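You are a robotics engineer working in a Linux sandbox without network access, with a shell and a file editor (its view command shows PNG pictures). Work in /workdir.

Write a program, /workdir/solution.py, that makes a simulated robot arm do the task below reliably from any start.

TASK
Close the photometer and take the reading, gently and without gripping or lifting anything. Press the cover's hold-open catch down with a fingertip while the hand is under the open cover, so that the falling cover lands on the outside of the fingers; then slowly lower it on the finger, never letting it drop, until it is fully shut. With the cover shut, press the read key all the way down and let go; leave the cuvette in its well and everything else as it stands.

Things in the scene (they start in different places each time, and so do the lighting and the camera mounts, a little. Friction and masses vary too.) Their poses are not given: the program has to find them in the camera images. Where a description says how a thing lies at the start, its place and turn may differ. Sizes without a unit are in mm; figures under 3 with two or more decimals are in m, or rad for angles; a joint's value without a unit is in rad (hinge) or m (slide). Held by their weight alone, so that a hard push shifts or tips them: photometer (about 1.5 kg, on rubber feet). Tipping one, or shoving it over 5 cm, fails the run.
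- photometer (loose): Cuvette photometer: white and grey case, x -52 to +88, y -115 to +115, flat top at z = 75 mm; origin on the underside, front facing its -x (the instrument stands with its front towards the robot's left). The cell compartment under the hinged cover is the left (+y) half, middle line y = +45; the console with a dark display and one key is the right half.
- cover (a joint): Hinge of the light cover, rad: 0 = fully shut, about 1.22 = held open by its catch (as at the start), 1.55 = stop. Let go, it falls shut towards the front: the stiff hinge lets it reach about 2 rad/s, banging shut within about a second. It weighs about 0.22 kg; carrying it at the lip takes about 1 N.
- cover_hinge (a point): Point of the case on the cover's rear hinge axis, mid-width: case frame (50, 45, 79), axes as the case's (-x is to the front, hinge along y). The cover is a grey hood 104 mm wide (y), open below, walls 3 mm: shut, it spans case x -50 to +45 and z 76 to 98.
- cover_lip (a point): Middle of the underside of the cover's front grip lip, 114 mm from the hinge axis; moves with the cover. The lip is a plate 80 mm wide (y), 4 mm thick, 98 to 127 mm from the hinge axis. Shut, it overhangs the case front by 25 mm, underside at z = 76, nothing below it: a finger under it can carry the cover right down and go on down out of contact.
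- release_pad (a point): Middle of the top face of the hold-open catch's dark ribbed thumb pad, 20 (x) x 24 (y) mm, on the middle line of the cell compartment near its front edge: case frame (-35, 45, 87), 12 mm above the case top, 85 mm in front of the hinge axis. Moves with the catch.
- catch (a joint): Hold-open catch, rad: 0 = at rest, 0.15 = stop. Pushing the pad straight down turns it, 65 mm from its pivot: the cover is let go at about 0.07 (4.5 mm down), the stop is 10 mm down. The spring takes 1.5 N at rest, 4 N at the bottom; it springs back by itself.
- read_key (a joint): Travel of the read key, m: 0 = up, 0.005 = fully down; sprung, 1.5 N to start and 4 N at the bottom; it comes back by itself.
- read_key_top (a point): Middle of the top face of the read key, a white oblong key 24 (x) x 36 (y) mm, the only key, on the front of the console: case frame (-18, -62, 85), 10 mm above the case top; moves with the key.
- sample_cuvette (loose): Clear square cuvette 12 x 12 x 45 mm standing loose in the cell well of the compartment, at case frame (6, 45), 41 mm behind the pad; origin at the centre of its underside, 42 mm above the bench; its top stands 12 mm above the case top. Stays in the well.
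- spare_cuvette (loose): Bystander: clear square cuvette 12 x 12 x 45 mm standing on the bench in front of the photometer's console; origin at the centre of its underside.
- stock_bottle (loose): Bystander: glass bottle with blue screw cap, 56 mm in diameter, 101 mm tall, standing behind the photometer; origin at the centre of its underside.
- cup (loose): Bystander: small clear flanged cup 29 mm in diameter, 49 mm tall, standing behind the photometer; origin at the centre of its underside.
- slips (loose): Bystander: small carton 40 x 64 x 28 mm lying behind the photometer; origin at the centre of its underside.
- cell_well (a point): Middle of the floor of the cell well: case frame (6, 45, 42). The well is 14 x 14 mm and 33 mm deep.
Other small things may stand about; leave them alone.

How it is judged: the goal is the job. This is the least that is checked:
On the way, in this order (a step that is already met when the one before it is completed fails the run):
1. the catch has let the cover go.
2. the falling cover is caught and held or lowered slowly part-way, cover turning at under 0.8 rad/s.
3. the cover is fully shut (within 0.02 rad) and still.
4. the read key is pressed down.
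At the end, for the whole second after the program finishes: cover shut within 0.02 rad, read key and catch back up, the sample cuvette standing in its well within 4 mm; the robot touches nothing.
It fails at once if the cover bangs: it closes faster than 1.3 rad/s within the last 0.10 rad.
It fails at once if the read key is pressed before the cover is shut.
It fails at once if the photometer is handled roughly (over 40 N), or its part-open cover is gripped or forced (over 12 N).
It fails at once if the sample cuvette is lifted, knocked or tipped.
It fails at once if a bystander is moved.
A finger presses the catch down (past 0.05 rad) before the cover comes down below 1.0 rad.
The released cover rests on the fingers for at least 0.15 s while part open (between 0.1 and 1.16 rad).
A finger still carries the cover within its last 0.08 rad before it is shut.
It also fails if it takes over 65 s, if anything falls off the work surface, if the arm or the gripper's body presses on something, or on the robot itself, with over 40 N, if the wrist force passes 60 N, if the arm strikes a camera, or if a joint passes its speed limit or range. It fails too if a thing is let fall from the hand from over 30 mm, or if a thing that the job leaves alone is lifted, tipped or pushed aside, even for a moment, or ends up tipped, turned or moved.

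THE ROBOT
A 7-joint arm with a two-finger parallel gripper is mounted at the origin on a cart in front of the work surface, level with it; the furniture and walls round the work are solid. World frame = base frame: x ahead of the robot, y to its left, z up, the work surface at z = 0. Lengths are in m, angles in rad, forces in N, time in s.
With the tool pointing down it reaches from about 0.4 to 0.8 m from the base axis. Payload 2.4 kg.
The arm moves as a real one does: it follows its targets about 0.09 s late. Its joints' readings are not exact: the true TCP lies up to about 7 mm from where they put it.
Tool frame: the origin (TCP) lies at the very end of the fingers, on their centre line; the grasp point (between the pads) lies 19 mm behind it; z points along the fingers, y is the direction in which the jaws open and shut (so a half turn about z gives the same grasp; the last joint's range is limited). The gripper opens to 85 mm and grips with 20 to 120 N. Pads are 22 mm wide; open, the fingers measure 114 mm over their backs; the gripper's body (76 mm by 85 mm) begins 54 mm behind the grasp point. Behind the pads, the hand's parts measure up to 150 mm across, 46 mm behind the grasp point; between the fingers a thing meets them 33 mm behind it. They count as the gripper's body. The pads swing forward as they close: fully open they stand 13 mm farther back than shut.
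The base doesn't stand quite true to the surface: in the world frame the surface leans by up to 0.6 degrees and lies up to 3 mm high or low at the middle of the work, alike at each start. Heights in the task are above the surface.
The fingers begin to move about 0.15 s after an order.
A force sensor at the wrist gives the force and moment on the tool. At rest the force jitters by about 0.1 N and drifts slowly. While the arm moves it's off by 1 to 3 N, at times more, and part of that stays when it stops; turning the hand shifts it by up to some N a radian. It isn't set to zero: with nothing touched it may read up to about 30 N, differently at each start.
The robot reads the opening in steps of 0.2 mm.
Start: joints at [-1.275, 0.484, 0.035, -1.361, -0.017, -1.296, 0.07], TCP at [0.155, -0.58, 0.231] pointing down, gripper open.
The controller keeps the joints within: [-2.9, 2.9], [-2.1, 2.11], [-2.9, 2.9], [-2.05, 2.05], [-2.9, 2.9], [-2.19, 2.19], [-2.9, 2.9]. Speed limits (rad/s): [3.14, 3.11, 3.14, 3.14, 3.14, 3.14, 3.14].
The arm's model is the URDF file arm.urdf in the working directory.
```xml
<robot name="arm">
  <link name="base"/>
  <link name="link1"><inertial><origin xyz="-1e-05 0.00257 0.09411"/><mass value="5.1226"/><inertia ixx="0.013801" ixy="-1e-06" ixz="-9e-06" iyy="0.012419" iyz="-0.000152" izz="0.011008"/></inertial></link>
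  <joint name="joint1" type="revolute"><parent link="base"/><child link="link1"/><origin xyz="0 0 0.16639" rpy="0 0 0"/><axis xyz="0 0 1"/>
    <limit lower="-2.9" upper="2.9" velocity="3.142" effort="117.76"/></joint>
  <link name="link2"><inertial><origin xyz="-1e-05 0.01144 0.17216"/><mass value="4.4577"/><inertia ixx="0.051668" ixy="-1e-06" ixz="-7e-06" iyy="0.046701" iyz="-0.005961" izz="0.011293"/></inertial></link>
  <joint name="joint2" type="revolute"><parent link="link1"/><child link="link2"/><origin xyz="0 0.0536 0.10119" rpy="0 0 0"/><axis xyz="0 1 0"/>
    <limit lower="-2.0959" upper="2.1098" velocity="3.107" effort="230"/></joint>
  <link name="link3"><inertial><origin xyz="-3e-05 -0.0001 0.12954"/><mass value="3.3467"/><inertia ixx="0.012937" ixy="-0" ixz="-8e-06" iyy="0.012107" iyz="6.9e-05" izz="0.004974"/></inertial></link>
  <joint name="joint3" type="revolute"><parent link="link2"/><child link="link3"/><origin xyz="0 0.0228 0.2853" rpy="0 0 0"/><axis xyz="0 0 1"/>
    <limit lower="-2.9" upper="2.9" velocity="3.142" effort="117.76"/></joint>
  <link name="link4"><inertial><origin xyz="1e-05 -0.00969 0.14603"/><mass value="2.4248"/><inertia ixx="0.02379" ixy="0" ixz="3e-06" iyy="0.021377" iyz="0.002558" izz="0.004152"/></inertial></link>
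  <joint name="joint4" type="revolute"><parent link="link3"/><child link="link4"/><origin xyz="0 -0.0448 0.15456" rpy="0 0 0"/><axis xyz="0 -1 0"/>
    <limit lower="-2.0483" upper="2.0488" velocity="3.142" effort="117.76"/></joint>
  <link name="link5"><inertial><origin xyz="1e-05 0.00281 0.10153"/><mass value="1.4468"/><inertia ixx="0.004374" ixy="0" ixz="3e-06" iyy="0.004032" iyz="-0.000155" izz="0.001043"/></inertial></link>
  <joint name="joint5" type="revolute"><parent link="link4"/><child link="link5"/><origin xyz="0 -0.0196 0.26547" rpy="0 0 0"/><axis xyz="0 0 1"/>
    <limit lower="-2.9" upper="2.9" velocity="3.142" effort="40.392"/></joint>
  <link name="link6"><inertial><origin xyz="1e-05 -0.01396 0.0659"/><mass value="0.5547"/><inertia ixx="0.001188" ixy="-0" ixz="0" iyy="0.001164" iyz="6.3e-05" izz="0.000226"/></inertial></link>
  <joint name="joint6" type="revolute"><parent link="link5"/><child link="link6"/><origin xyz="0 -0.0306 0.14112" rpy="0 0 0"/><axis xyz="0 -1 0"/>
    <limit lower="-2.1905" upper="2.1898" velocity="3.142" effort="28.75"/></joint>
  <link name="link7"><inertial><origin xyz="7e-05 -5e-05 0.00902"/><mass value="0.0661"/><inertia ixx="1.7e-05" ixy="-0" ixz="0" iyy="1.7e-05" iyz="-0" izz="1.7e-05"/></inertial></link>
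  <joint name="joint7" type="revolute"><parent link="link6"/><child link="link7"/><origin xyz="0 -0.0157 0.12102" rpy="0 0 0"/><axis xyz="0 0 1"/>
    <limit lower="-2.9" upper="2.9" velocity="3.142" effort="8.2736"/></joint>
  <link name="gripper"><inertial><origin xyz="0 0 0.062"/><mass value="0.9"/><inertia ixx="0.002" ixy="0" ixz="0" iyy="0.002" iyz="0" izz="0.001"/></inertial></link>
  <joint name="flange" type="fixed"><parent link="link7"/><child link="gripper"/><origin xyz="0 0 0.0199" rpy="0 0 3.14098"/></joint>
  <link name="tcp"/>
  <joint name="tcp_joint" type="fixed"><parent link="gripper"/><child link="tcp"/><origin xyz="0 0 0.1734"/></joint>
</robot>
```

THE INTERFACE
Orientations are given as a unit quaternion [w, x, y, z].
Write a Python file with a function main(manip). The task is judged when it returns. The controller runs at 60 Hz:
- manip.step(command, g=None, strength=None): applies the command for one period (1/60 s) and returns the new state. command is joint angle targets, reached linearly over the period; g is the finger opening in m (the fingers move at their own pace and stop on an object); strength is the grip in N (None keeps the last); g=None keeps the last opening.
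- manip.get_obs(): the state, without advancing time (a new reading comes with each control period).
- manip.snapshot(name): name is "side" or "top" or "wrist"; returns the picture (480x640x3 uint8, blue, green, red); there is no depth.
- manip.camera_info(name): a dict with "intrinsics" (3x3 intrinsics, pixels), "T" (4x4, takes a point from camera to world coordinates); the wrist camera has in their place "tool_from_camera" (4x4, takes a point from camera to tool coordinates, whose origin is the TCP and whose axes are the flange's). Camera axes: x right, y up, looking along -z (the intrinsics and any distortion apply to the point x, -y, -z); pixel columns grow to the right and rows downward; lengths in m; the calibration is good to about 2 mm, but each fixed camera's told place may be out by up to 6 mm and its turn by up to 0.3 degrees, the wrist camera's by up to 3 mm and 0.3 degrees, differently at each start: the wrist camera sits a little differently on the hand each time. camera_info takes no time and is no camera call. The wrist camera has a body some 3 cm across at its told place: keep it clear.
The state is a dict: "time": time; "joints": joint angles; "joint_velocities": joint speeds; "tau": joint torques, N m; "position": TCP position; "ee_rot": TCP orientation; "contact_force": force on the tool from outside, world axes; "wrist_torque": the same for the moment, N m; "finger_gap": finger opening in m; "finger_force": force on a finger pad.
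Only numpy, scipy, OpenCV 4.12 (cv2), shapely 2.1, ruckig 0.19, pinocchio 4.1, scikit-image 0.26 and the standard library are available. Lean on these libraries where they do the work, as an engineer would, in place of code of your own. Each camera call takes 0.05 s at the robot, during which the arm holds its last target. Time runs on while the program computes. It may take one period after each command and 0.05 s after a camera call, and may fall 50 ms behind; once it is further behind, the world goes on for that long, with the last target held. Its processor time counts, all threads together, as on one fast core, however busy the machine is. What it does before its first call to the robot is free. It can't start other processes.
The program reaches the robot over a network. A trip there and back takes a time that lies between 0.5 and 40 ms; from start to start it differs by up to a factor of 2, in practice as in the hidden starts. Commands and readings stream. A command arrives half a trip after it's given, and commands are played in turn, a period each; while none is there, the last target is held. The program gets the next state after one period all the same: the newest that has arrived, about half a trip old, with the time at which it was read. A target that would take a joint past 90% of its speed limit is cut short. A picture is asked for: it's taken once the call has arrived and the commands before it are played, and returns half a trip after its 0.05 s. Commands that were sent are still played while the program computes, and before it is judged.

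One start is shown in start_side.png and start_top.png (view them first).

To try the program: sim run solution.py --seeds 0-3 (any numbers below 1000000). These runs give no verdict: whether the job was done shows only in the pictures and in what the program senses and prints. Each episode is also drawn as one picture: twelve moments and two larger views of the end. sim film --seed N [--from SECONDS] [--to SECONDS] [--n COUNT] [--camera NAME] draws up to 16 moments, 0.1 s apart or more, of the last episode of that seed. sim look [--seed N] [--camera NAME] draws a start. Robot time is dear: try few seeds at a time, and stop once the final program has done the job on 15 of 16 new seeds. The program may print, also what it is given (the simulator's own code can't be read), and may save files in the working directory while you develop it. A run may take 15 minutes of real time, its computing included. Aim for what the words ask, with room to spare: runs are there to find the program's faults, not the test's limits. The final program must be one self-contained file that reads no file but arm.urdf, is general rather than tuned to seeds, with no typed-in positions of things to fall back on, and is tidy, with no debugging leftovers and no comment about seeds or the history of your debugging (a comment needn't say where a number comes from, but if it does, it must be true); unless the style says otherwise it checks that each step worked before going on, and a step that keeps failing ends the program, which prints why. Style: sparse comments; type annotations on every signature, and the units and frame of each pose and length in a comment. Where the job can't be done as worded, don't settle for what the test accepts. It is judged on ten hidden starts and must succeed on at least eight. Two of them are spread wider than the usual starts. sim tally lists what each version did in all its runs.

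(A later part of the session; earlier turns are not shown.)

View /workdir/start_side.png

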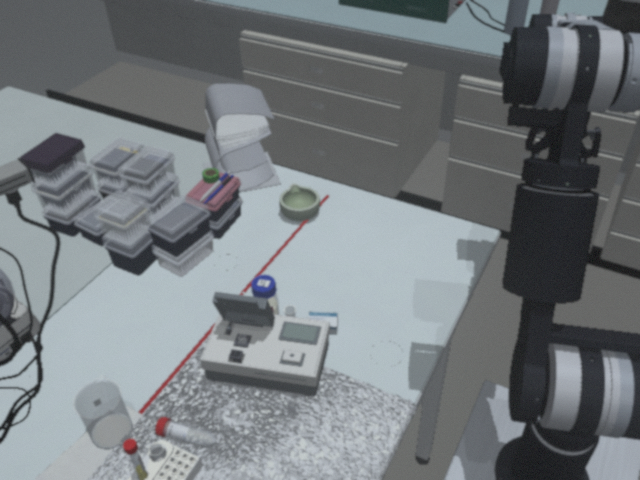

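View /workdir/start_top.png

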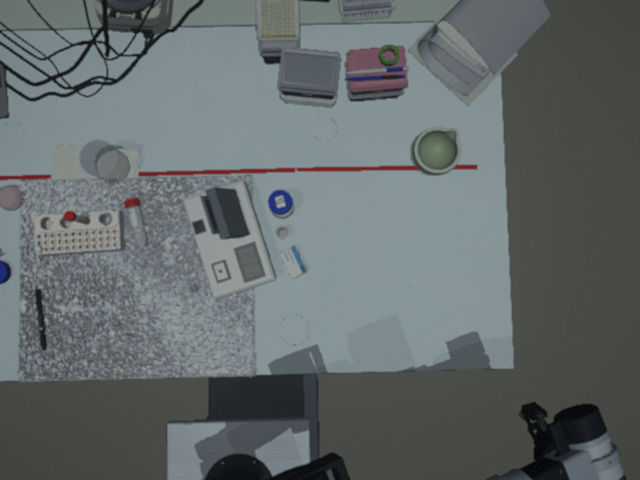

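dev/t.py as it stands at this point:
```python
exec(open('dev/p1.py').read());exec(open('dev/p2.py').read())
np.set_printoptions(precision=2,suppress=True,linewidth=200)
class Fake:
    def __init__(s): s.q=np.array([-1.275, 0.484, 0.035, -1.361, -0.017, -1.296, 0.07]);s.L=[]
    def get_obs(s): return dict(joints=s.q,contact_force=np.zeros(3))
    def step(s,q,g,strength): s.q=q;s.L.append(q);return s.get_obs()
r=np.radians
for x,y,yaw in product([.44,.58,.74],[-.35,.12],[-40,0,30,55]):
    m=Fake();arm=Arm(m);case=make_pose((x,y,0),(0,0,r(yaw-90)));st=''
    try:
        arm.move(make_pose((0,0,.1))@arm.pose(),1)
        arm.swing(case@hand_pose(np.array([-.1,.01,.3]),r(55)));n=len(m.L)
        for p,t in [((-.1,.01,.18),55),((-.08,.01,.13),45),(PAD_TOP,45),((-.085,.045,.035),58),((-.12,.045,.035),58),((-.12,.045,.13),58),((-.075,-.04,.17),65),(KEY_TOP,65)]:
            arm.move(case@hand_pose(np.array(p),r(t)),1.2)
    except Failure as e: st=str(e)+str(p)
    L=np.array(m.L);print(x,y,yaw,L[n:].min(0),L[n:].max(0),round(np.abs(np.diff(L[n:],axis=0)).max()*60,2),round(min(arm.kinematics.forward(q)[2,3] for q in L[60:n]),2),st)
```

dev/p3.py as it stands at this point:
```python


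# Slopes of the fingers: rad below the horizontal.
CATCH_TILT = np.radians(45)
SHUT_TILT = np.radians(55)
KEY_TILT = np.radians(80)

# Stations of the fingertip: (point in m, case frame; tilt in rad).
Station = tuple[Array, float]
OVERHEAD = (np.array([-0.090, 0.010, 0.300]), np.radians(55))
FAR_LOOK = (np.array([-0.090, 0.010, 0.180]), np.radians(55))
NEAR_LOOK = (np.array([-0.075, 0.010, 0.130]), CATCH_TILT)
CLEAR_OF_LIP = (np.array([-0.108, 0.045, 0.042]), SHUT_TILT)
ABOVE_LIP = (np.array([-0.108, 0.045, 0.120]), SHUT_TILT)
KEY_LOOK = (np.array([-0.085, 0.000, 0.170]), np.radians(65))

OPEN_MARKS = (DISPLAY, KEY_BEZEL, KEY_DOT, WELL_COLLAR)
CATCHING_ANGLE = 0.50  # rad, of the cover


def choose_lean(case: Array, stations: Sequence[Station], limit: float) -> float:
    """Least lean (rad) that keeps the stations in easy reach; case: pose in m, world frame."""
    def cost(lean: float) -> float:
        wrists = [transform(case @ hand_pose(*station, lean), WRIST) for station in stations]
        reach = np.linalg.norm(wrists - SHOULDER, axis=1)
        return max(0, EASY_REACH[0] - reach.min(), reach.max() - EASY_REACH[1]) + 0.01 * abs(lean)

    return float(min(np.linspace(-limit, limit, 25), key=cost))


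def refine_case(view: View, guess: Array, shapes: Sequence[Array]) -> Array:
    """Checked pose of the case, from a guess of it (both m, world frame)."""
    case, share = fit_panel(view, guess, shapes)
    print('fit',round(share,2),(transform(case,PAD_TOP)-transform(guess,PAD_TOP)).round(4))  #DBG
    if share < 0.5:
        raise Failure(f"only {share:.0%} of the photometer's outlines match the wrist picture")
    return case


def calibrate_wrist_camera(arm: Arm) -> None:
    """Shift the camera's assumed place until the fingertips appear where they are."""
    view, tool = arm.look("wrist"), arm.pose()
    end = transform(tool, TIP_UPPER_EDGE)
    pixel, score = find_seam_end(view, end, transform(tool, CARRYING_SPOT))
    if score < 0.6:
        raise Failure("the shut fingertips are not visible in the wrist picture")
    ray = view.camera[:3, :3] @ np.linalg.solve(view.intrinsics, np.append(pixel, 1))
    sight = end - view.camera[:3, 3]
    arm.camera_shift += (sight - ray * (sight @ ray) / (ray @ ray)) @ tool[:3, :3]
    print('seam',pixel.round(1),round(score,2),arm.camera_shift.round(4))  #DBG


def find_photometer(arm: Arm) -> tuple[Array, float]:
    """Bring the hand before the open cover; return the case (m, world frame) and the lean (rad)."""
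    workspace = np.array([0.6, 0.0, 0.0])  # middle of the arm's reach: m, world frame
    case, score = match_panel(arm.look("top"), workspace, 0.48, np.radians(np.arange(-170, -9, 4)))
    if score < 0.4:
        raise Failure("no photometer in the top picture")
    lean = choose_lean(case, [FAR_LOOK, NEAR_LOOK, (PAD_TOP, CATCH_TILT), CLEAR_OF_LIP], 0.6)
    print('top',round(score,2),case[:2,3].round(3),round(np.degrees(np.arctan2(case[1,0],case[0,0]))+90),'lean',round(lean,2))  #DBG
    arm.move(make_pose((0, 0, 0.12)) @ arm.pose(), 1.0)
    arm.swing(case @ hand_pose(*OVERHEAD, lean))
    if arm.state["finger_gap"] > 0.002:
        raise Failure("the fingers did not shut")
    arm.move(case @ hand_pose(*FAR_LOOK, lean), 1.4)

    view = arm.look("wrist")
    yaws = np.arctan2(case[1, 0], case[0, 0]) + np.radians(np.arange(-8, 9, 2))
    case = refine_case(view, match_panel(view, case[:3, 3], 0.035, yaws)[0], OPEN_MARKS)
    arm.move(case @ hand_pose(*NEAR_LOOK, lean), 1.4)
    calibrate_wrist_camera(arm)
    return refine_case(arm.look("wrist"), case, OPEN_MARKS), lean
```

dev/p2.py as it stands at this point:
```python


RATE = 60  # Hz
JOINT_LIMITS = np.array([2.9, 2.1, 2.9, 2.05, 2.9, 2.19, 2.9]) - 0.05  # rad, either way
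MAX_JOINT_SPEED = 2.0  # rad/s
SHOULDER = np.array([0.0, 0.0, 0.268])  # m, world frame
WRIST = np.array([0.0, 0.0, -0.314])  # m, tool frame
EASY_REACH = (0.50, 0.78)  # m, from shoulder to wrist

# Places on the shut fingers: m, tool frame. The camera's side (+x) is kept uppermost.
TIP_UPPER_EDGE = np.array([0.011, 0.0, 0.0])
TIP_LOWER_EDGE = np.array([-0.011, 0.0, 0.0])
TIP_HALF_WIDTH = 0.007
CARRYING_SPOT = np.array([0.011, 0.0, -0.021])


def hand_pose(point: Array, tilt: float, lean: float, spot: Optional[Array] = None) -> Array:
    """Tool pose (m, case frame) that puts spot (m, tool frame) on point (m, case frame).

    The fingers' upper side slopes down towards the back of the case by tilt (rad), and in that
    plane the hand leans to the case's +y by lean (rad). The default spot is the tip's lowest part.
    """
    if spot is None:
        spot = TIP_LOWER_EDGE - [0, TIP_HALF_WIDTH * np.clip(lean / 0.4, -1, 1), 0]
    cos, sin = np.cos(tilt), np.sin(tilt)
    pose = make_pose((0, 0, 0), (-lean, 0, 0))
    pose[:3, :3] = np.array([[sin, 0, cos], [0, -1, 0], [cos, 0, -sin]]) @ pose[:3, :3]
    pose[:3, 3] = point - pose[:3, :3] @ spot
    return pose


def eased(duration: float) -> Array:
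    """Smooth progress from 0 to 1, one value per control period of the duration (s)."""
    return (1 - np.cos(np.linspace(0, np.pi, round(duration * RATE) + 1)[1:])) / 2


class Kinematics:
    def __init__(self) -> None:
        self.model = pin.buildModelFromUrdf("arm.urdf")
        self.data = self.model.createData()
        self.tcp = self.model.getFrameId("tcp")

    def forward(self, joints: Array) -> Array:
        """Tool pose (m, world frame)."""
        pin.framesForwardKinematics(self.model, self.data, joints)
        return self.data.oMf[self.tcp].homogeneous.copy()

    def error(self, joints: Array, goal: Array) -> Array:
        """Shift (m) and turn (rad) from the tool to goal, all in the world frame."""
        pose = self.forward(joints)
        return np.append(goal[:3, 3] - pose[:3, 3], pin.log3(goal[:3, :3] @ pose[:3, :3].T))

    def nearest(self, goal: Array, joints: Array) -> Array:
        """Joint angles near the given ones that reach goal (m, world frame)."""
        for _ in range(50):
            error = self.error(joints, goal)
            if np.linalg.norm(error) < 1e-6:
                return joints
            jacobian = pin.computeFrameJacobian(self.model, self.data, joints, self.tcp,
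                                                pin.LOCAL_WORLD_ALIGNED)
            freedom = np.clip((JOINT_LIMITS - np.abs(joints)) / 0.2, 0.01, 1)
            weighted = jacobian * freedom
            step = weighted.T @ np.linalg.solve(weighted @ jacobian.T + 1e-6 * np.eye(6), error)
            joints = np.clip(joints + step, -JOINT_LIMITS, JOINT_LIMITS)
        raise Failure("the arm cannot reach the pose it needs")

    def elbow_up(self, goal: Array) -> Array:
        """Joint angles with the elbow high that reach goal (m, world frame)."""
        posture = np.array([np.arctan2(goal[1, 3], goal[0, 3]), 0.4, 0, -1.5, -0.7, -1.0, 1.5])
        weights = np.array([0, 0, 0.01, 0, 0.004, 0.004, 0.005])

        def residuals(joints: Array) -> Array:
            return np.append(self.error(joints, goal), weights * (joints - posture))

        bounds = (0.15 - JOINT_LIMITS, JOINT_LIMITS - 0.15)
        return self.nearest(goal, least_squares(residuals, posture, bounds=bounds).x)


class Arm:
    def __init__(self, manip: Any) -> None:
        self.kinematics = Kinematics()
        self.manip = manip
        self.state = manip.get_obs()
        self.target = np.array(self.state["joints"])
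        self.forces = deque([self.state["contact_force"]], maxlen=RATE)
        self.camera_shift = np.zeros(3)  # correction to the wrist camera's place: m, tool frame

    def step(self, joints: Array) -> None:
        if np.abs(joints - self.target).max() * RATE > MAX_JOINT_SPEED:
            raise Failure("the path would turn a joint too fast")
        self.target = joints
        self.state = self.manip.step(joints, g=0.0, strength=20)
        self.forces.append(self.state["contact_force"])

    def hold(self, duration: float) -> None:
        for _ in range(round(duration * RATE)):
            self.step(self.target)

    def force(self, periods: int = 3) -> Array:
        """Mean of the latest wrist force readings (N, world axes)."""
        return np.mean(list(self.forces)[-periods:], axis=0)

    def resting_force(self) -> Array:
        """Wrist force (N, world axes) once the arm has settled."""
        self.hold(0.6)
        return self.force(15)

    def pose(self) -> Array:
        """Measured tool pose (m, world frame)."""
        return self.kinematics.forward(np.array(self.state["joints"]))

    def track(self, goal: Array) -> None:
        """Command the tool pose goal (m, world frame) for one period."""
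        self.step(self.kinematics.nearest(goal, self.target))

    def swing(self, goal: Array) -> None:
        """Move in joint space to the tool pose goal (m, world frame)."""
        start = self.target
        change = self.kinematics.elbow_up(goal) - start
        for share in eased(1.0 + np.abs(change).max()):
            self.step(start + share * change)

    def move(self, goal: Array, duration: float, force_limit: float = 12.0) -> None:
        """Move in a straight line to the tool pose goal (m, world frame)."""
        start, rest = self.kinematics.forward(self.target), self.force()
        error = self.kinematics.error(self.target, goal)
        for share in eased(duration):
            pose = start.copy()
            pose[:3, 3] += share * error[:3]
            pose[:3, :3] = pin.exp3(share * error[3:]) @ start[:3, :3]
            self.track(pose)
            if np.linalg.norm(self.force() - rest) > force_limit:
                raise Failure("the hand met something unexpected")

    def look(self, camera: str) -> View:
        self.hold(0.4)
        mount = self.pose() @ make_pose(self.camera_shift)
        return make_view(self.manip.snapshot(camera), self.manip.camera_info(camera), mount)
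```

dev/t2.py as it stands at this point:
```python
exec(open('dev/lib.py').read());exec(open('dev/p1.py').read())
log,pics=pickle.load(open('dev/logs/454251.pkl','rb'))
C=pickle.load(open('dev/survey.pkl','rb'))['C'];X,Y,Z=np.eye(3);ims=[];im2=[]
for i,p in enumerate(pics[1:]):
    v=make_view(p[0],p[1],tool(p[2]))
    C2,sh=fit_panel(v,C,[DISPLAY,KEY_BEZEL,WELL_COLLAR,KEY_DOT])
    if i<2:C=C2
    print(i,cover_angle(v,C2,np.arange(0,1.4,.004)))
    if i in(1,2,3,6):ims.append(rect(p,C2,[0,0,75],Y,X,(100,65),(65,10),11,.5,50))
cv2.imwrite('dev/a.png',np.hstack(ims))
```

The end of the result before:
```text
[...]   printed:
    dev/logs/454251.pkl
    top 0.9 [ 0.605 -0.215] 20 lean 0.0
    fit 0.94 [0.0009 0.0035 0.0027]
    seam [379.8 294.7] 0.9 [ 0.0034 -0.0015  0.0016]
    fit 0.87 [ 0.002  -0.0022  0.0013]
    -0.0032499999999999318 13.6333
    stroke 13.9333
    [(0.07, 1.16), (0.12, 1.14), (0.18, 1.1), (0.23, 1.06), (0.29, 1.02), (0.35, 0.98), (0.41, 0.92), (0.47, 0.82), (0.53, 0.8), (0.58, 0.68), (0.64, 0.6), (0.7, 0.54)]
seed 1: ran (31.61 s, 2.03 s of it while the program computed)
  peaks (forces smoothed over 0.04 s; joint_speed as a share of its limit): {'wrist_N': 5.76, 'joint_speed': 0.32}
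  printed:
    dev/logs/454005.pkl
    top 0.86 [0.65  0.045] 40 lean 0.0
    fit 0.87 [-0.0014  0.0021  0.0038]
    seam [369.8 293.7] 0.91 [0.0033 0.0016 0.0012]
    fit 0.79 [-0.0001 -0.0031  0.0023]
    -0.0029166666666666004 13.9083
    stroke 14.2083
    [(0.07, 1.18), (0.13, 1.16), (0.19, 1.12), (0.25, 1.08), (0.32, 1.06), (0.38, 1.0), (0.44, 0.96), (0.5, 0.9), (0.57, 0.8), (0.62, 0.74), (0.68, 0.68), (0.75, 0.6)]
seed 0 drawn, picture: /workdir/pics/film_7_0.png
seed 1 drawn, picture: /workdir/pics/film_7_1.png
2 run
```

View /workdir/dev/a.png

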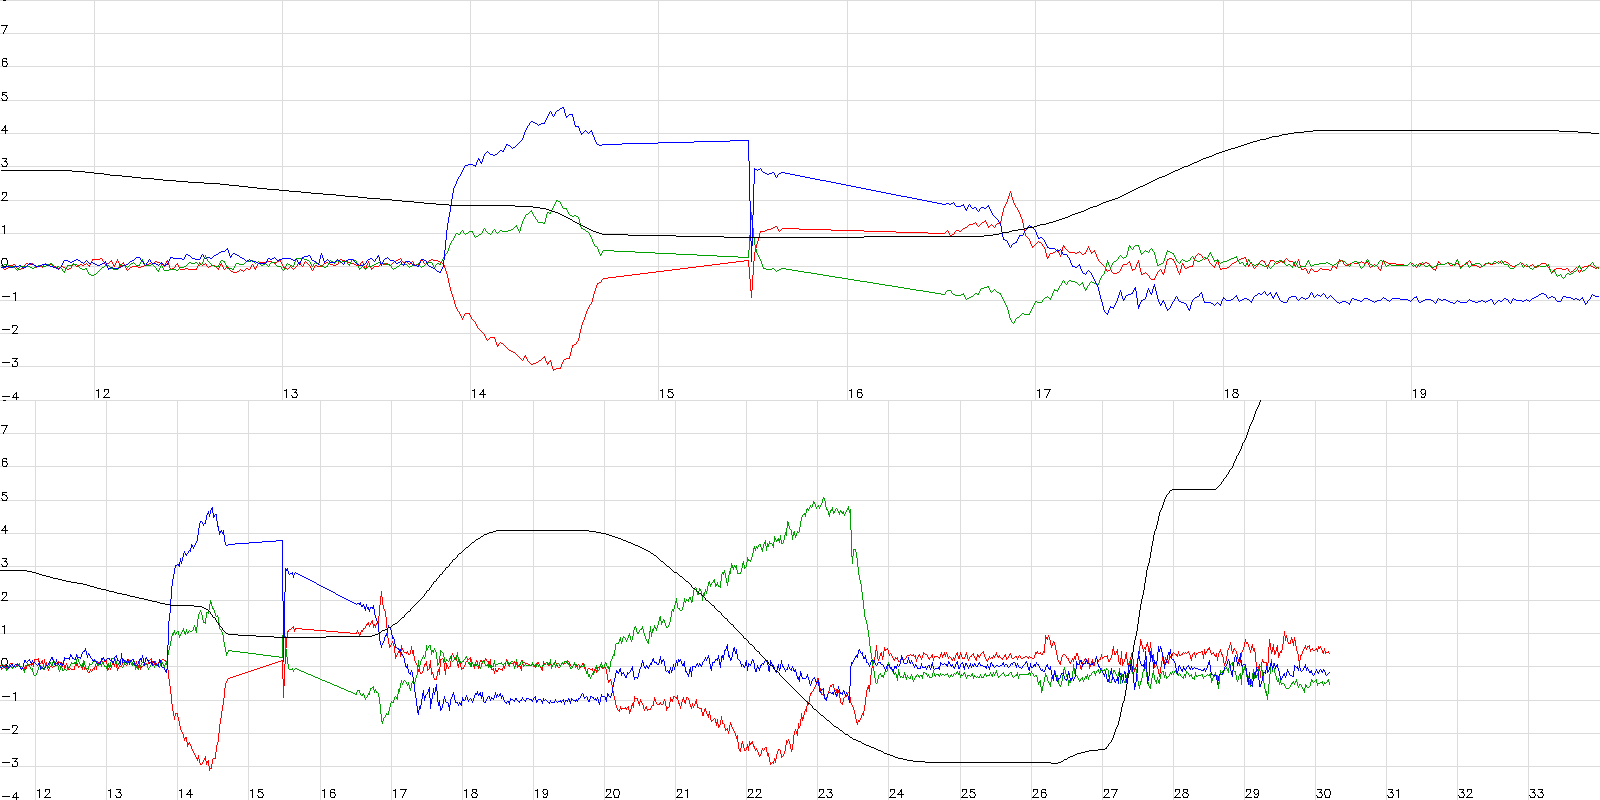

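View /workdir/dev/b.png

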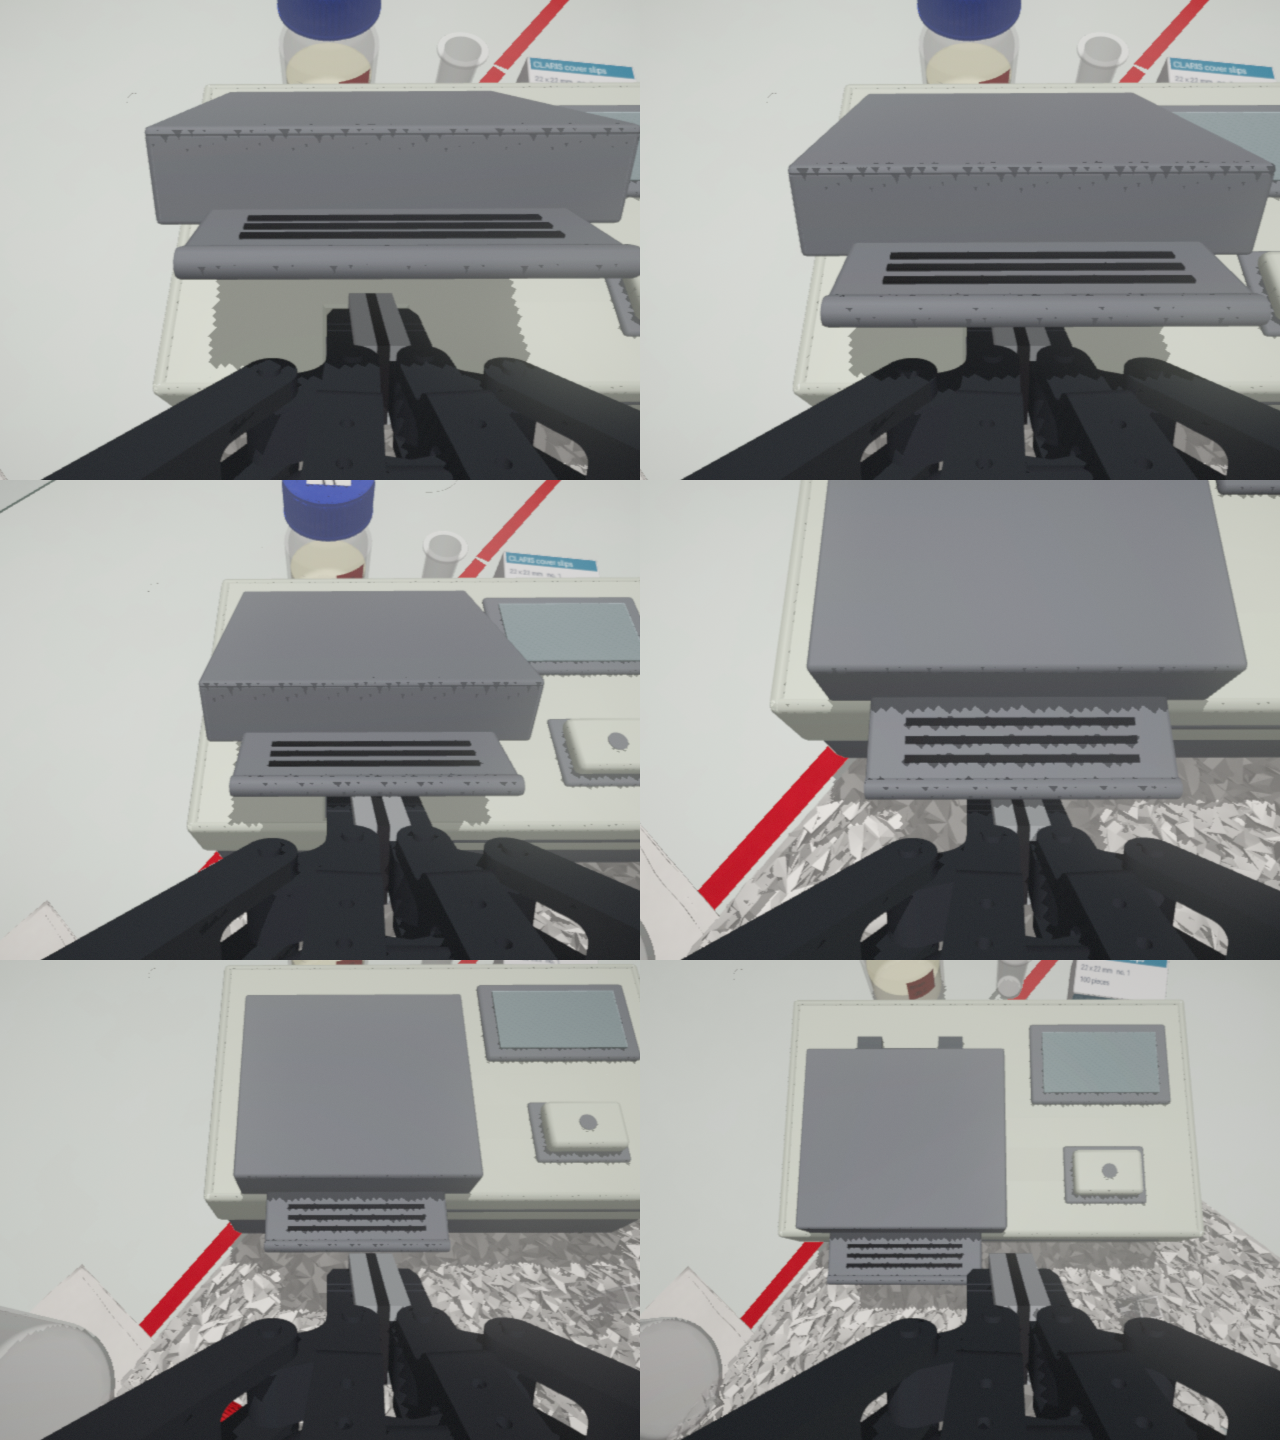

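```bash
cd /workdir; python3 - <<'E'
s=open('dev/p3.py').read()
a=s.index('CLEAR_OF_LIP =');b=s.index('def choose_lean')
s=s[:a]+'''UNDER_LIP = (np.array([-0.084, 0.045, 0.042]), SHUT_TILT)
CLEAR_OF_LIP = (np.array([-0.115, 0.045, 0.065]), SHUT_TILT)
ABOVE_LIP = (np.array([-0.115, 0.045, 0.115]), SHUT_TILT)
SHUT_LOOK = (np.array([-0.100, 0.000, 0.145]), SHUT_TILT)
ABOVE_KEY = (KEY_TOP + [-0.010, 0, 0.060], KEY_TILT)

CONSOLE_MARKS = (DISPLAY, KEY_BEZEL, KEY_DOT)
OPEN_MARKS = (*CONSOLE_MARKS, WELL_COLLAR)

HOVER = 0.008  # m above a button; it is sought as far below
PRESS_SPEED = 0.005  # m/s
TOUCH_FORCE = 1.0  # N
KEY_STOP_FORCE = 6.5  # N
KEY_TRAVEL = 0.005  # m
CATCH_STROKE = np.array([-0.006, 0.0, -0.009])  # m, case frame: the pad swings to the front
CATCHING_ANGLE = 0.50  # rad, of the cover


'''+s[b:]
s=s.replace("(PAD_TOP, CATCH_TILT), CLEAR_OF_LIP], 0.6)","(PAD_TOP, CATCH_TILT), UNDER_LIP], 0.6)").replace('CARRYING_SPOT','LANDING_SPOT')
s+='''

def push_down(arm: Arm, rest: Array, force: float, travel: float) -> float:
    """Lower the hand by at most travel (m) until it bears force (N); return how far it went (m).

    rest is the wrist force with nothing touched (N, world axes).
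    """
    start = arm.commanded()
    for depth in np.arange(0, travel, PRESS_SPEED / RATE):
        arm.track(make_pose((0, 0, -depth)) @ start)
        if (arm.force() - rest)[2] > force:
            arm.hold(0.3)
            if (arm.force(6) - rest)[2] > force:
                return float(depth)
    raise Failure(f"the fingertip did not meet {force} N within {1000 * travel:.0f} mm")


def touch(arm: Arm, case: Array, button: Station, lean: float) -> tuple[float, Array]:
    """Rest the fingertip on a button; case is a pose (m, world frame).

    Returns the button's height above its expected one (m) and the free force (N, world axes).
    """
    top, tilt = button
    arm.move(case @ hand_pose(top + [0, 0, HOVER], tilt, lean), 1.5)
    rest = arm.resting_force()
    return HOVER - push_down(arm, rest, TOUCH_FORCE, HOVER + SEARCH_DEPTH), rest


def carrying_pose(progress: float, lean: float) -> Array:
    """Tool pose (m, case frame) under the lip, from catching it (0) to just below shut (1).

    The lip is made to slide towards the fingertip: sliding the other way, it would wedge.
    """
    angle = CATCHING_ANGLE + progress * (PAST_SHUT_ANGLE - CATCHING_ANGLE)
    tilt = CATCH_TILT + progress * (SHUT_TILT - CATCH_TILT)
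    spot = LANDING_SPOT + progress * (LEAVING_SPOT - LANDING_SPOT)
    return hand_pose(transform(cover_pose(angle), LIP_EDGE), tilt, lean, spot)


def release_and_catch(arm: Arm, case: Array, lean: float) -> Array:
    """Get the cover onto the fingers; return case (m, world frame) with its height felt out."""
    rise, rest = touch(arm, case, (PAD_TOP, CATCH_TILT), lean)
    case = make_pose((0, 0, rise)) @ case
    on_pad = arm.commanded()
    for depth in (1.0, 1.15, 1.3):
        arm.move(make_pose(case[:3, :3] @ (depth * CATCH_STROKE)) @ on_pad, 0.5, force_limit=20)
        arm.hold(0.2)
        # Drawing back during the fall puts the flat of the fingers, not the knuckles, under the lip.
        arm.move(case @ carrying_pose(0, lean), 0.3, force_limit=30)
        print('drawn',arm.state['time'],'rise',round(rise,4))  #DBG
        arm.hold(1.0)
        angle = cover_angle(arm.look("wrist"), case, np.arange(0, 1.4, 0.01))
        print('caught',angle,(arm.force(15)-rest).round(2))  #DBG
        if angle < CATCHING_ANGLE - 0.2:
            raise Failure("the cover fell past the fingers")
        if angle < CATCHING_ANGLE + 0.2:
            return case
        arm.move(make_pose((0, 0, HOVER)) @ on_pad, 1.0)
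        arm.move(on_pad, 0.8)
    raise Failure("the catch did not let the cover go")


def lower_cover(arm: Arm, case: Array, lean: float) -> Array:
    """Carry the cover shut and withdraw; return case (m, world frame) as seen afterwards."""
    for progress in eased(6.0):
        arm.track(case @ carrying_pose(progress, lean))
    for station in (CLEAR_OF_LIP, ABOVE_LIP, SHUT_LOOK):
        arm.move(case @ hand_pose(*station, lean), 1.0)
    view = arm.look("wrist")
    case = refine_case(view, case, CONSOLE_MARKS)
    angle = cover_angle(view, case, np.arange(-0.1, 1.4, 0.01))
    print('shut',angle)  #DBG
    if angle > 0.06:
        raise Failure(f"the cover is still open by {angle:.2f} rad")
    return case


def press_key(arm: Arm, case: Array) -> None:
    """Press the read key to its stop and let go; case is a pose (m, world frame)."""
    key = (KEY_TOP, KEY_TILT)
    lean = choose_lean(case, [ABOVE_KEY, key], 0.45)
    arm.move(case @ hand_pose(*ABOVE_KEY, lean), 2.0)
    rise, rest = touch(arm, case, key, lean)
    travel = push_down(arm, rest, KEY_STOP_FORCE, 2 * KEY_TRAVEL)
    print('key',round(lean,2),round(rise,4),round(travel,4),(arm.force(6)-rest).round(1))  #DBG
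    arm.move(case @ hand_pose(*ABOVE_KEY, lean), 1.5, force_limit=30)
    if travel < 0.7 * KEY_TRAVEL:
        raise Failure(f"the read key stopped after only {1000 * travel:.1f} mm")
    arm.hold(0.3)


def main(manip: Any) -> None:
    arm = Arm(manip)
    try:
        case, lean = find_photometer(arm)
        case = release_and_catch(arm, case, lean)
        case = lower_cover(arm, case, lean)
        press_key(arm, case)
    except Failure as failure:
        print(f"Stopped: {failure}.")
    else:
        print("Cover shut and reading taken.")
'''
s=s.replace("HOVER = 0.008  # m above a button; it is sought as far below","HOVER = 0.008  # m above a button's expected top\nSEARCH_DEPTH = 0.010  # m below it").replace("rad, of the cover\n","rad, of the cover\nPAST_SHUT_ANGLE = -0.05  # rad\n")
open('dev/p3.py','w').write(s)
s=open('dev/p2.py').read()
s=s.replace("CARRYING_SPOT = np.array([0.011, 0.0, -0.021])","LANDING_SPOT = np.array([0.011, 0.0, -0.028])\nLEAVING_SPOT = np.array([0.011, 0.0, -0.018])")
s=s.replace("self.kinematics.forward(self.target), self","self.commanded(), self").replace('''    def track(''','''    def commanded(self) -> Array:
        """Last commanded tool pose (m, world frame)."""
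        return self.kinematics.forward(self.target)

    def track(''')
open('dev/p2.py','w').write(s)
E
cat > dev/t.py <<'E'
for i in '123':exec(open(f'dev/p{i}.py').read())
np.set_printoptions(precision=2,suppress=True,linewidth=200)
class Fake:
    def __init__(s): s.q=np.array([-1.275, 0.484, 0.035, -1.361, -0.017, -1.296, 0.07]);s.L=[]
    def get_obs(s): return dict(joints=s.q,contact_force=np.zeros(3))
    def step(s,q,g,strength): s.q=q;s.L.append(q);return s.get_obs()
r=np.radians
for x,y,yaw in product([.45,.5,.58,.68,.73],[-.33,-.1,.1],[-35,0,30,50]):
    m=Fake();arm=Arm(m);case=make_pose((x,y,0),(0,0,r(yaw-90)));st='';n=70;p=None
    lean = choose_lean(case, [FAR_LOOK, NEAR_LOOK, (PAD_TOP, CATCH_TILT), UNDER_LIP], 0.6);l2=choose_lean(case,[ABOVE_KEY,(KEY_TOP,KEY_TILT)],.45)
    try:
        arm.move(make_pose((0,0,.12))@arm.pose(),1)
        arm.swing(case@hand_pose(*OVERHEAD,lean));n=len(m.L)-2
        for p in [FAR_LOOK,NEAR_LOOK,(PAD_TOP,CATCH_TILT),UNDER_LIP,CLEAR_OF_LIP,ABOVE_LIP,SHUT_LOOK]: arm.move(case@hand_pose(*p,lean),1.3)
        for p in [ABOVE_KEY,(KEY_TOP,KEY_TILT)]: arm.move(case@hand_pose(*p,l2),2)
    except Failure as e: print(x,y,yaw,lean,l2,str(e)+str(p));continue
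    L=np.array(m.L);print(x,y,yaw,round(lean,2),round(l2,2),L[n:].min(0),L[n:].max(0),round(np.abs(np.diff(L[n:],axis=0)).max()*60,2),round(min(arm.kinematics.forward(q)[2,3] for q in L[60:n]),2),st)
E
python3 dev/t.py; python3 - <<'E'
exec(open('dev/lib.py').read())
o=pickle.load(open('dev/g_454005.pkl','rb'))
for z in [.06,.08,.1,.12]: print(unproj(o['top'][1],(106,164),z),unproj(o['side'][1],(101,388),z))
E
```

```text
0.45 -0.33 -35 0.0 -0.0 [-0.41  0.37 -0.11 -1.86 -0.66 -1.59  1.86] [-0.05  0.86 -0.02 -1.3  -0.19 -0.87  2.33] 0.35 0.31 
0.45 -0.33 0 0.1 0.08 [-0.54  0.25 -0.12 -1.95 -0.98 -1.3   1.24] [ 0.04  0.66  0.05 -1.72 -0.25 -0.81  2.21] 0.63 0.31 
0.45 -0.33 30 0.6 0.08 [-0.65  0.28 -0.14 -2.   -1.03 -1.44  0.63] [ 0.1   0.72  0.09 -1.8  -0.23 -0.7   2.  ] 0.95 0.31 
0.45 -0.33 50 0.6 -0.0 [-0.15  0.67 -1.35 -2.   -0.11 -0.95 -0.52] [ 0.9   1.46 -0.79 -1.63  0.82 -0.43  0.78] 1.05 0.23 
0.45 -0.1 -35 0.0 0.22 [ 0.02  0.38 -0.11 -1.85 -0.47 -1.77  2.15] [ 0.31  0.84 -0.03 -1.29  0.01 -1.11  2.56] 0.31 0.31 
0.45 -0.1 0 0.0 0.34 [-0.    0.24 -0.1  -1.94 -0.79 -1.46  1.68] [ 0.5   0.64  0.01 -1.72 -0.17 -0.97  2.45] 0.53 0.31 
0.45 -0.1 30 0.5 0.45 [ 0.06  0.29 -0.07 -1.96 -0.75 -1.64  1.32] [ 0.53  0.71  0.04 -1.74 -0.36 -1.09  2.14] 0.53 0.31 
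0.45 -0.1 50 0.6 0.45 [ 0.51  0.3  -0.9  -2.   -0.59 -1.45  0.83] [ 1.23  0.99 -0.56 -1.85 -0.16 -0.84  1.66] 0.56 0.31 
0.45 0.1 -35 0.0 0.08 [ 0.51  0.39 -0.14 -1.85 -0.28 -1.97  2.58] [ 0.58  0.97 -0.06 -1.01  0.04 -1.03  2.73] 0.45 0.31 
0.45 0.1 0 0.0 0.26 [ 0.44  0.38 -0.11 -1.86 -0.55 -1.68  2.01] [ 0.81  0.79 -0.03 -1.41 -0.04 -1.13  2.51] 0.37 0.31 
0.45 0.1 30 0.1 0.37 [ 0.44  0.25 -0.09 -1.92 -0.76 -1.51  1.62] [ 0.93  0.65  0.02 -1.7  -0.19 -1.02  2.37] 0.51 0.31 
0.45 0.1 50 0.45 0.45 [ 0.49  0.3  -0.07 -1.93 -0.72 -1.65  1.38] [ 0.95  0.71  0.04 -1.7  -0.32 -1.12  2.17] 0.51 0.31 
0.5 -0.33 -35 0.0 -0.0 [-0.38  0.46 -0.11 -1.73 -0.64 -1.66  1.89] [-0.05  0.95 -0.02 -1.11 -0.19 -0.93  2.28] 0.3 0.31 
0.5 -0.33 0 0.0 -0.0 [-0.55  0.29 -0.14 -1.89 -1.01 -1.21  1.26] [ 0.06  0.69  0.1  -1.66 -0.24 -0.78  2.22] 0.63 0.31 
0.5 -0.33 30 0.5 -0.0 [-0.7   0.32 -0.11 -1.94 -1.05 -1.37  0.62] [ 0.06  0.73  0.17 -1.71 -0.19 -0.71  1.96] 0.96 0.31 
0.5 -0.33 50 0.6 -0.0 [-0.49  0.3  -1.02 -2.   -0.83 -1.08 -0.02] [ 0.72  1.11 -0.19 -1.66  0.13 -0.38  1.45] 1.1 0.31 
0.5 -0.1 -35 0.0 -0.0 [ 0.13  0.37 -0.11 -1.87 -0.46 -1.83  2.28] [ 0.29  0.94 -0.03 -1.1  -0.11 -0.93  2.5 ] 0.4 0.31 
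0.5 -0.1 0 0.0 0.15 [ 0.    0.34 -0.11 -1.9  -0.77 -1.47  1.69] [ 0.46  0.71 -0.   -1.59 -0.19 -0.97  2.38] 0.48 0.31 
0.5 -0.1 30 0.35 0.3 [-0.    0.28 -0.08 -1.94 -0.84 -1.51  1.26] [ 0.51  0.69  0.03 -1.71 -0.33 -0.99  2.14] 0.56 0.31 
0.5 -0.1 50 0.6 0.41 [ 0.1   0.25 -0.28 -2.   -0.88 -1.52  1.01] [ 0.71  0.73 -0.02 -1.83 -0.44 -0.95  2.01] 0.62 0.31 
0.5 0.1 -35 0.0 -0.0 [ 0.58  0.57 -0.51 -1.68 -0.07 -2.04  2.42] [ 0.8   1.17 -0.36 -0.72  0.21 -1.04  2.54] 0.52 0.31 
0.5 0.1 0 0.0 0.08 [ 0.46  0.36 -0.11 -1.87 -0.56 -1.7   2.05] [ 0.75  0.86 -0.03 -1.27 -0.12 -0.96  2.44] 0.3 0.31 
0.5 0.1 30 0.0 0.19 [ 0.38  0.27 -0.11 -1.91 -0.86 -1.39  1.58] [ 0.89  0.67  0.01 -1.68 -0.22 -0.93  2.37] 0.53 0.31 
0.5 0.1 50 0.3 0.26 [ 0.39  0.27 -0.08 -1.94 -0.85 -1.49  1.28] [ 0.9   0.68  0.03 -1.71 -0.31 -0.96  2.16] 0.57 0.31 
0.58 -0.33 -35 0.0 -0.0 [-0.34  0.6  -0.1  -1.49 -0.61 -1.82  1.91] [-0.05  1.15 -0.   -0.69 -0.17 -1.04  2.18] 0.36 0.31 
0.58 -0.33 0 0.0 -0.0 [-0.5   0.47 -0.15 -1.65 -0.9  -1.28  1.32] [ 0.06  0.83  0.13 -1.41 -0.27 -0.88  2.09] 0.5 0.31 
0.58 -0.33 30 0.2 -0.0 [-0.68  0.3  -0.19 -1.93 -1.17 -1.09  0.74] [ 0.07  0.71  0.25 -1.63 -0.27 -0.71  1.99] 0.77 0.31 
0.58 -0.33 50 0.6 -0.0 [-0.8   0.34 -0.14 -1.95 -1.25 -1.21  0.34] [ 0.05  0.75  0.35 -1.6  -0.25 -0.78  1.89] 1.12 0.31 
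0.58 -0.1 -35 0.0 -0.0 [ 0.11  0.53 -0.1  -1.63 -0.47 -1.98  2.26] [ 0.25  1.14 -0.01 -0.69 -0.1  -1.03  2.41] 0.48 0.31 
0.58 -0.1 0 0.0 -0.0 [-0.01  0.4  -0.12 -1.8  -0.73 -1.51  1.7 ] [ 0.42  0.84  0.01 -1.34 -0.21 -0.86  2.26] 0.4 0.31 
0.58 -0.1 30 0.1 -0.0 [-0.15  0.27 -0.13 -1.93 -1.01 -1.25  1.13] [ 0.48  0.68  0.1  -1.69 -0.23 -0.75  2.16] 0.68 0.31 
0.58 -0.1 50 0.45 -0.0 [-0.25  0.3  -0.11 -1.95 -1.03 -1.37  0.69] [ 0.48  0.71  0.14 -1.72 -0.19 -0.7   1.99] 0.91 0.31 
0.58 0.1 -35 -0.3 -0.0 [ 0.42  0.58 -0.12 -1.54 -0.53 -1.91  2.5 ] [ 0.58  1.16 -0.04 -0.7  -0.06 -1.11  2.69] 0.42 0.31 
0.58 0.1 0 0.0 -0.0 [ 0.41  0.47 -0.11 -1.72 -0.57 -1.76  2.02] [ 0.67  1.   -0.02 -1.   -0.16 -0.95  2.32] 0.34 0.31 
0.58 0.1 30 0.0 -0.0 [ 0.28  0.37 -0.12 -1.84 -0.84 -1.37  1.51] [ 0.79  0.77  0.05 -1.5  -0.23 -0.82  2.24] 0.5 0.31 
0.58 0.1 50 0.1 -0.0 [ 0.19  0.27 -0.13 -1.94 -1.02 -1.24  1.12] [ 0.82  0.68  0.1  -1.69 -0.23 -0.75  2.16] 0.68 0.31 
0.68 -0.33 -35 -0.35 -0.0 [-0.35  0.79 -0.14 -1.16 -0.77 -1.51  1.98] [ 0.02  1.18  0.1  -0.71 -0.25 -1.17  2.28] 0.33 0.31 
0.68 -0.33 0 0.0 -0.0 [-0.44  0.69 -0.15 -1.31 -0.79 -1.41  1.36] [ 0.05  1.02  0.14 -1.01 -0.28 -1.03  1.93] 0.37 0.31 
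0.68 -0.33 30 0.0 -0.0 [-0.61  0.4  -0.33 -1.76 -1.08 -1.06  0.83] [ 0.11  0.82  0.31 -1.34 -0.34 -0.46  1.88] 0.6 0.31 
0.68 -0.33 50 0.1 -0.0 [-0.71  0.3  -0.7  -1.88 -1.15 -1.05  0.44] [ 0.29  0.89  0.41 -1.32 -0.35 -0.03  1.79] 0.91 0.31 
0.68 -0.1 -35 -0.4 -0.0 [ 0.01  0.71 -0.13 -1.32 -0.72 -1.67  2.27] [ 0.31  1.19  0.05 -0.71 -0.18 -1.18  2.51] 0.36 0.31 
0.68 -0.1 0 0.0 -0.0 [-0.03  0.6  -0.12 -1.49 -0.7  -1.62  1.69] [ 0.36  1.04  0.04 -0.93 -0.22 -1.    2.1 ] 0.3 0.31 
0.68 -0.1 30 0.0 -0.0 [-0.19  0.42 -0.18 -1.72 -0.98 -1.16  1.16] [ 0.43  0.8   0.18 -1.48 -0.29 -0.77  2.05] 0.56 0.31 
0.68 -0.1 50 0.1 -0.0 [-0.31  0.29 -0.25 -1.93 -1.21 -1.    0.78] [ 0.44  0.71  0.28 -1.57 -0.29 -0.57  2.02] 0.73 0.31 
0.68 0.1 -35 -0.6 -0.0 [ 0.29  0.77 -0.13 -1.22 -0.77 -1.74  2.44] [ 0.59  1.3   0.08 -0.57 -0.16 -1.26  2.72] 0.43 0.31 
0.68 0.1 0 -0.15 -0.0 [ 0.3   0.65 -0.12 -1.41 -0.67 -1.69  1.97] [ 0.62  1.12  0.02 -0.76 -0.19 -1.08  2.25] 0.29 0.31 
0.68 0.1 30 0.0 -0.0 [ 0.2   0.56 -0.14 -1.54 -0.8  -1.41  1.46] [ 0.69  0.92  0.1  -1.2  -0.26 -0.94  2.07] 0.41 0.31 
0.68 0.1 50 0.0 -0.0 [ 0.08  0.39 -0.2  -1.77 -1.03 -1.11  1.1 ] [ 0.73  0.78  0.2  -1.53 -0.29 -0.72  2.05] 0.59 0.31 
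0.73 -0.33 -35 -0.55 -0.04 [-0.36  0.88 -0.17 -1.03 -0.89 -1.38  2.02] [ 0.05  1.19  0.18 -0.8  -0.32 -0.99  2.4 ] 0.38 0.31 
0.73 -0.33 0 -0.05 -0.0 [-0.41  0.8  -0.16 -1.13 -0.77 -1.42  1.37] [ 0.05  1.11  0.16 -0.83 -0.3  -1.08  1.88] 0.33 0.31 
0.73 -0.33 30 0.0 -0.0 [-0.56  0.51 -0.29 -1.6  -0.96 -1.14  0.84] [ 0.09  0.89  0.31 -1.16 -0.36 -0.53  1.75] 0.52 0.31 
0.73 -0.33 50 0.0 -0.0 [-0.63  0.37 -0.56 -1.75 -0.77 -1.13  0.45] [ 0.17  0.89  0.38 -1.12 -0.35 -0.04  1.35] 0.75 0.31 
0.73 -0.1 -35 -0.6 -0.0 [-0.04  0.81 -0.16 -1.13 -0.86 -1.47  2.31] [ 0.34  1.22  0.14 -0.76 -0.24 -1.16  2.61] 0.43 0.31 
0.73 -0.1 0 -0.05 -0.0 [-0.04  0.7  -0.13 -1.31 -0.7  -1.63  1.68] [ 0.34  1.13  0.06 -0.74 -0.23 -1.08  2.04] 0.27 0.31 
0.73 -0.1 30 0.0 -0.0 [-0.19  0.53 -0.19 -1.56 -0.91 -1.19  1.16] [ 0.4   0.88  0.2  -1.31 -0.3  -0.82  1.95] 0.49 0.31 
0.73 -0.1 50 0.0 -0.0 [-0.31  0.34 -0.36 -1.84 -1.16 -1.02  0.79] [ 0.46  0.79  0.32 -1.41 -0.33 -0.41  1.95] 0.64 0.31 
0.73 0.1 -35 -0.6 -5.551115123125783e-17 the arm cannot reach the pose it needsNone
0.73 0.1 0 -0.3 -0.0 [ 0.24  0.74 -0.13 -1.24 -0.75 -1.53  1.96] [ 0.61  1.15  0.09 -0.77 -0.23 -1.17  2.27] 0.32 0.31 
0.73 0.1 30 0.0 -0.0 [ 0.17  0.66 -0.14 -1.37 -0.77 -1.45  1.43] [ 0.65  1.02  0.12 -1.02 -0.27 -1.02  1.98] 0.36 0.31 
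0.73 0.1 50 0.0 -0.0 [ 0.06  0.49 -0.21 -1.63 -0.96 -1.13  1.08] [ 0.68  0.85  0.23 -1.38 -0.31 -0.74  1.94] 0.53 0.31 
[0.71846737 0.26711391 0.06      ] [0.76483232 0.25405974 0.06      ]
[0.71462541 0.26035005 0.08      ] [0.75070077 0.26230434 0.08      ]
[0.71078345 0.2535862  0.1       ] [0.73656921 0.27054894 0.1       ]
[0.70694149 0.24682234 0.12      ] [0.72243765 0.27879353 0.12      ]
```

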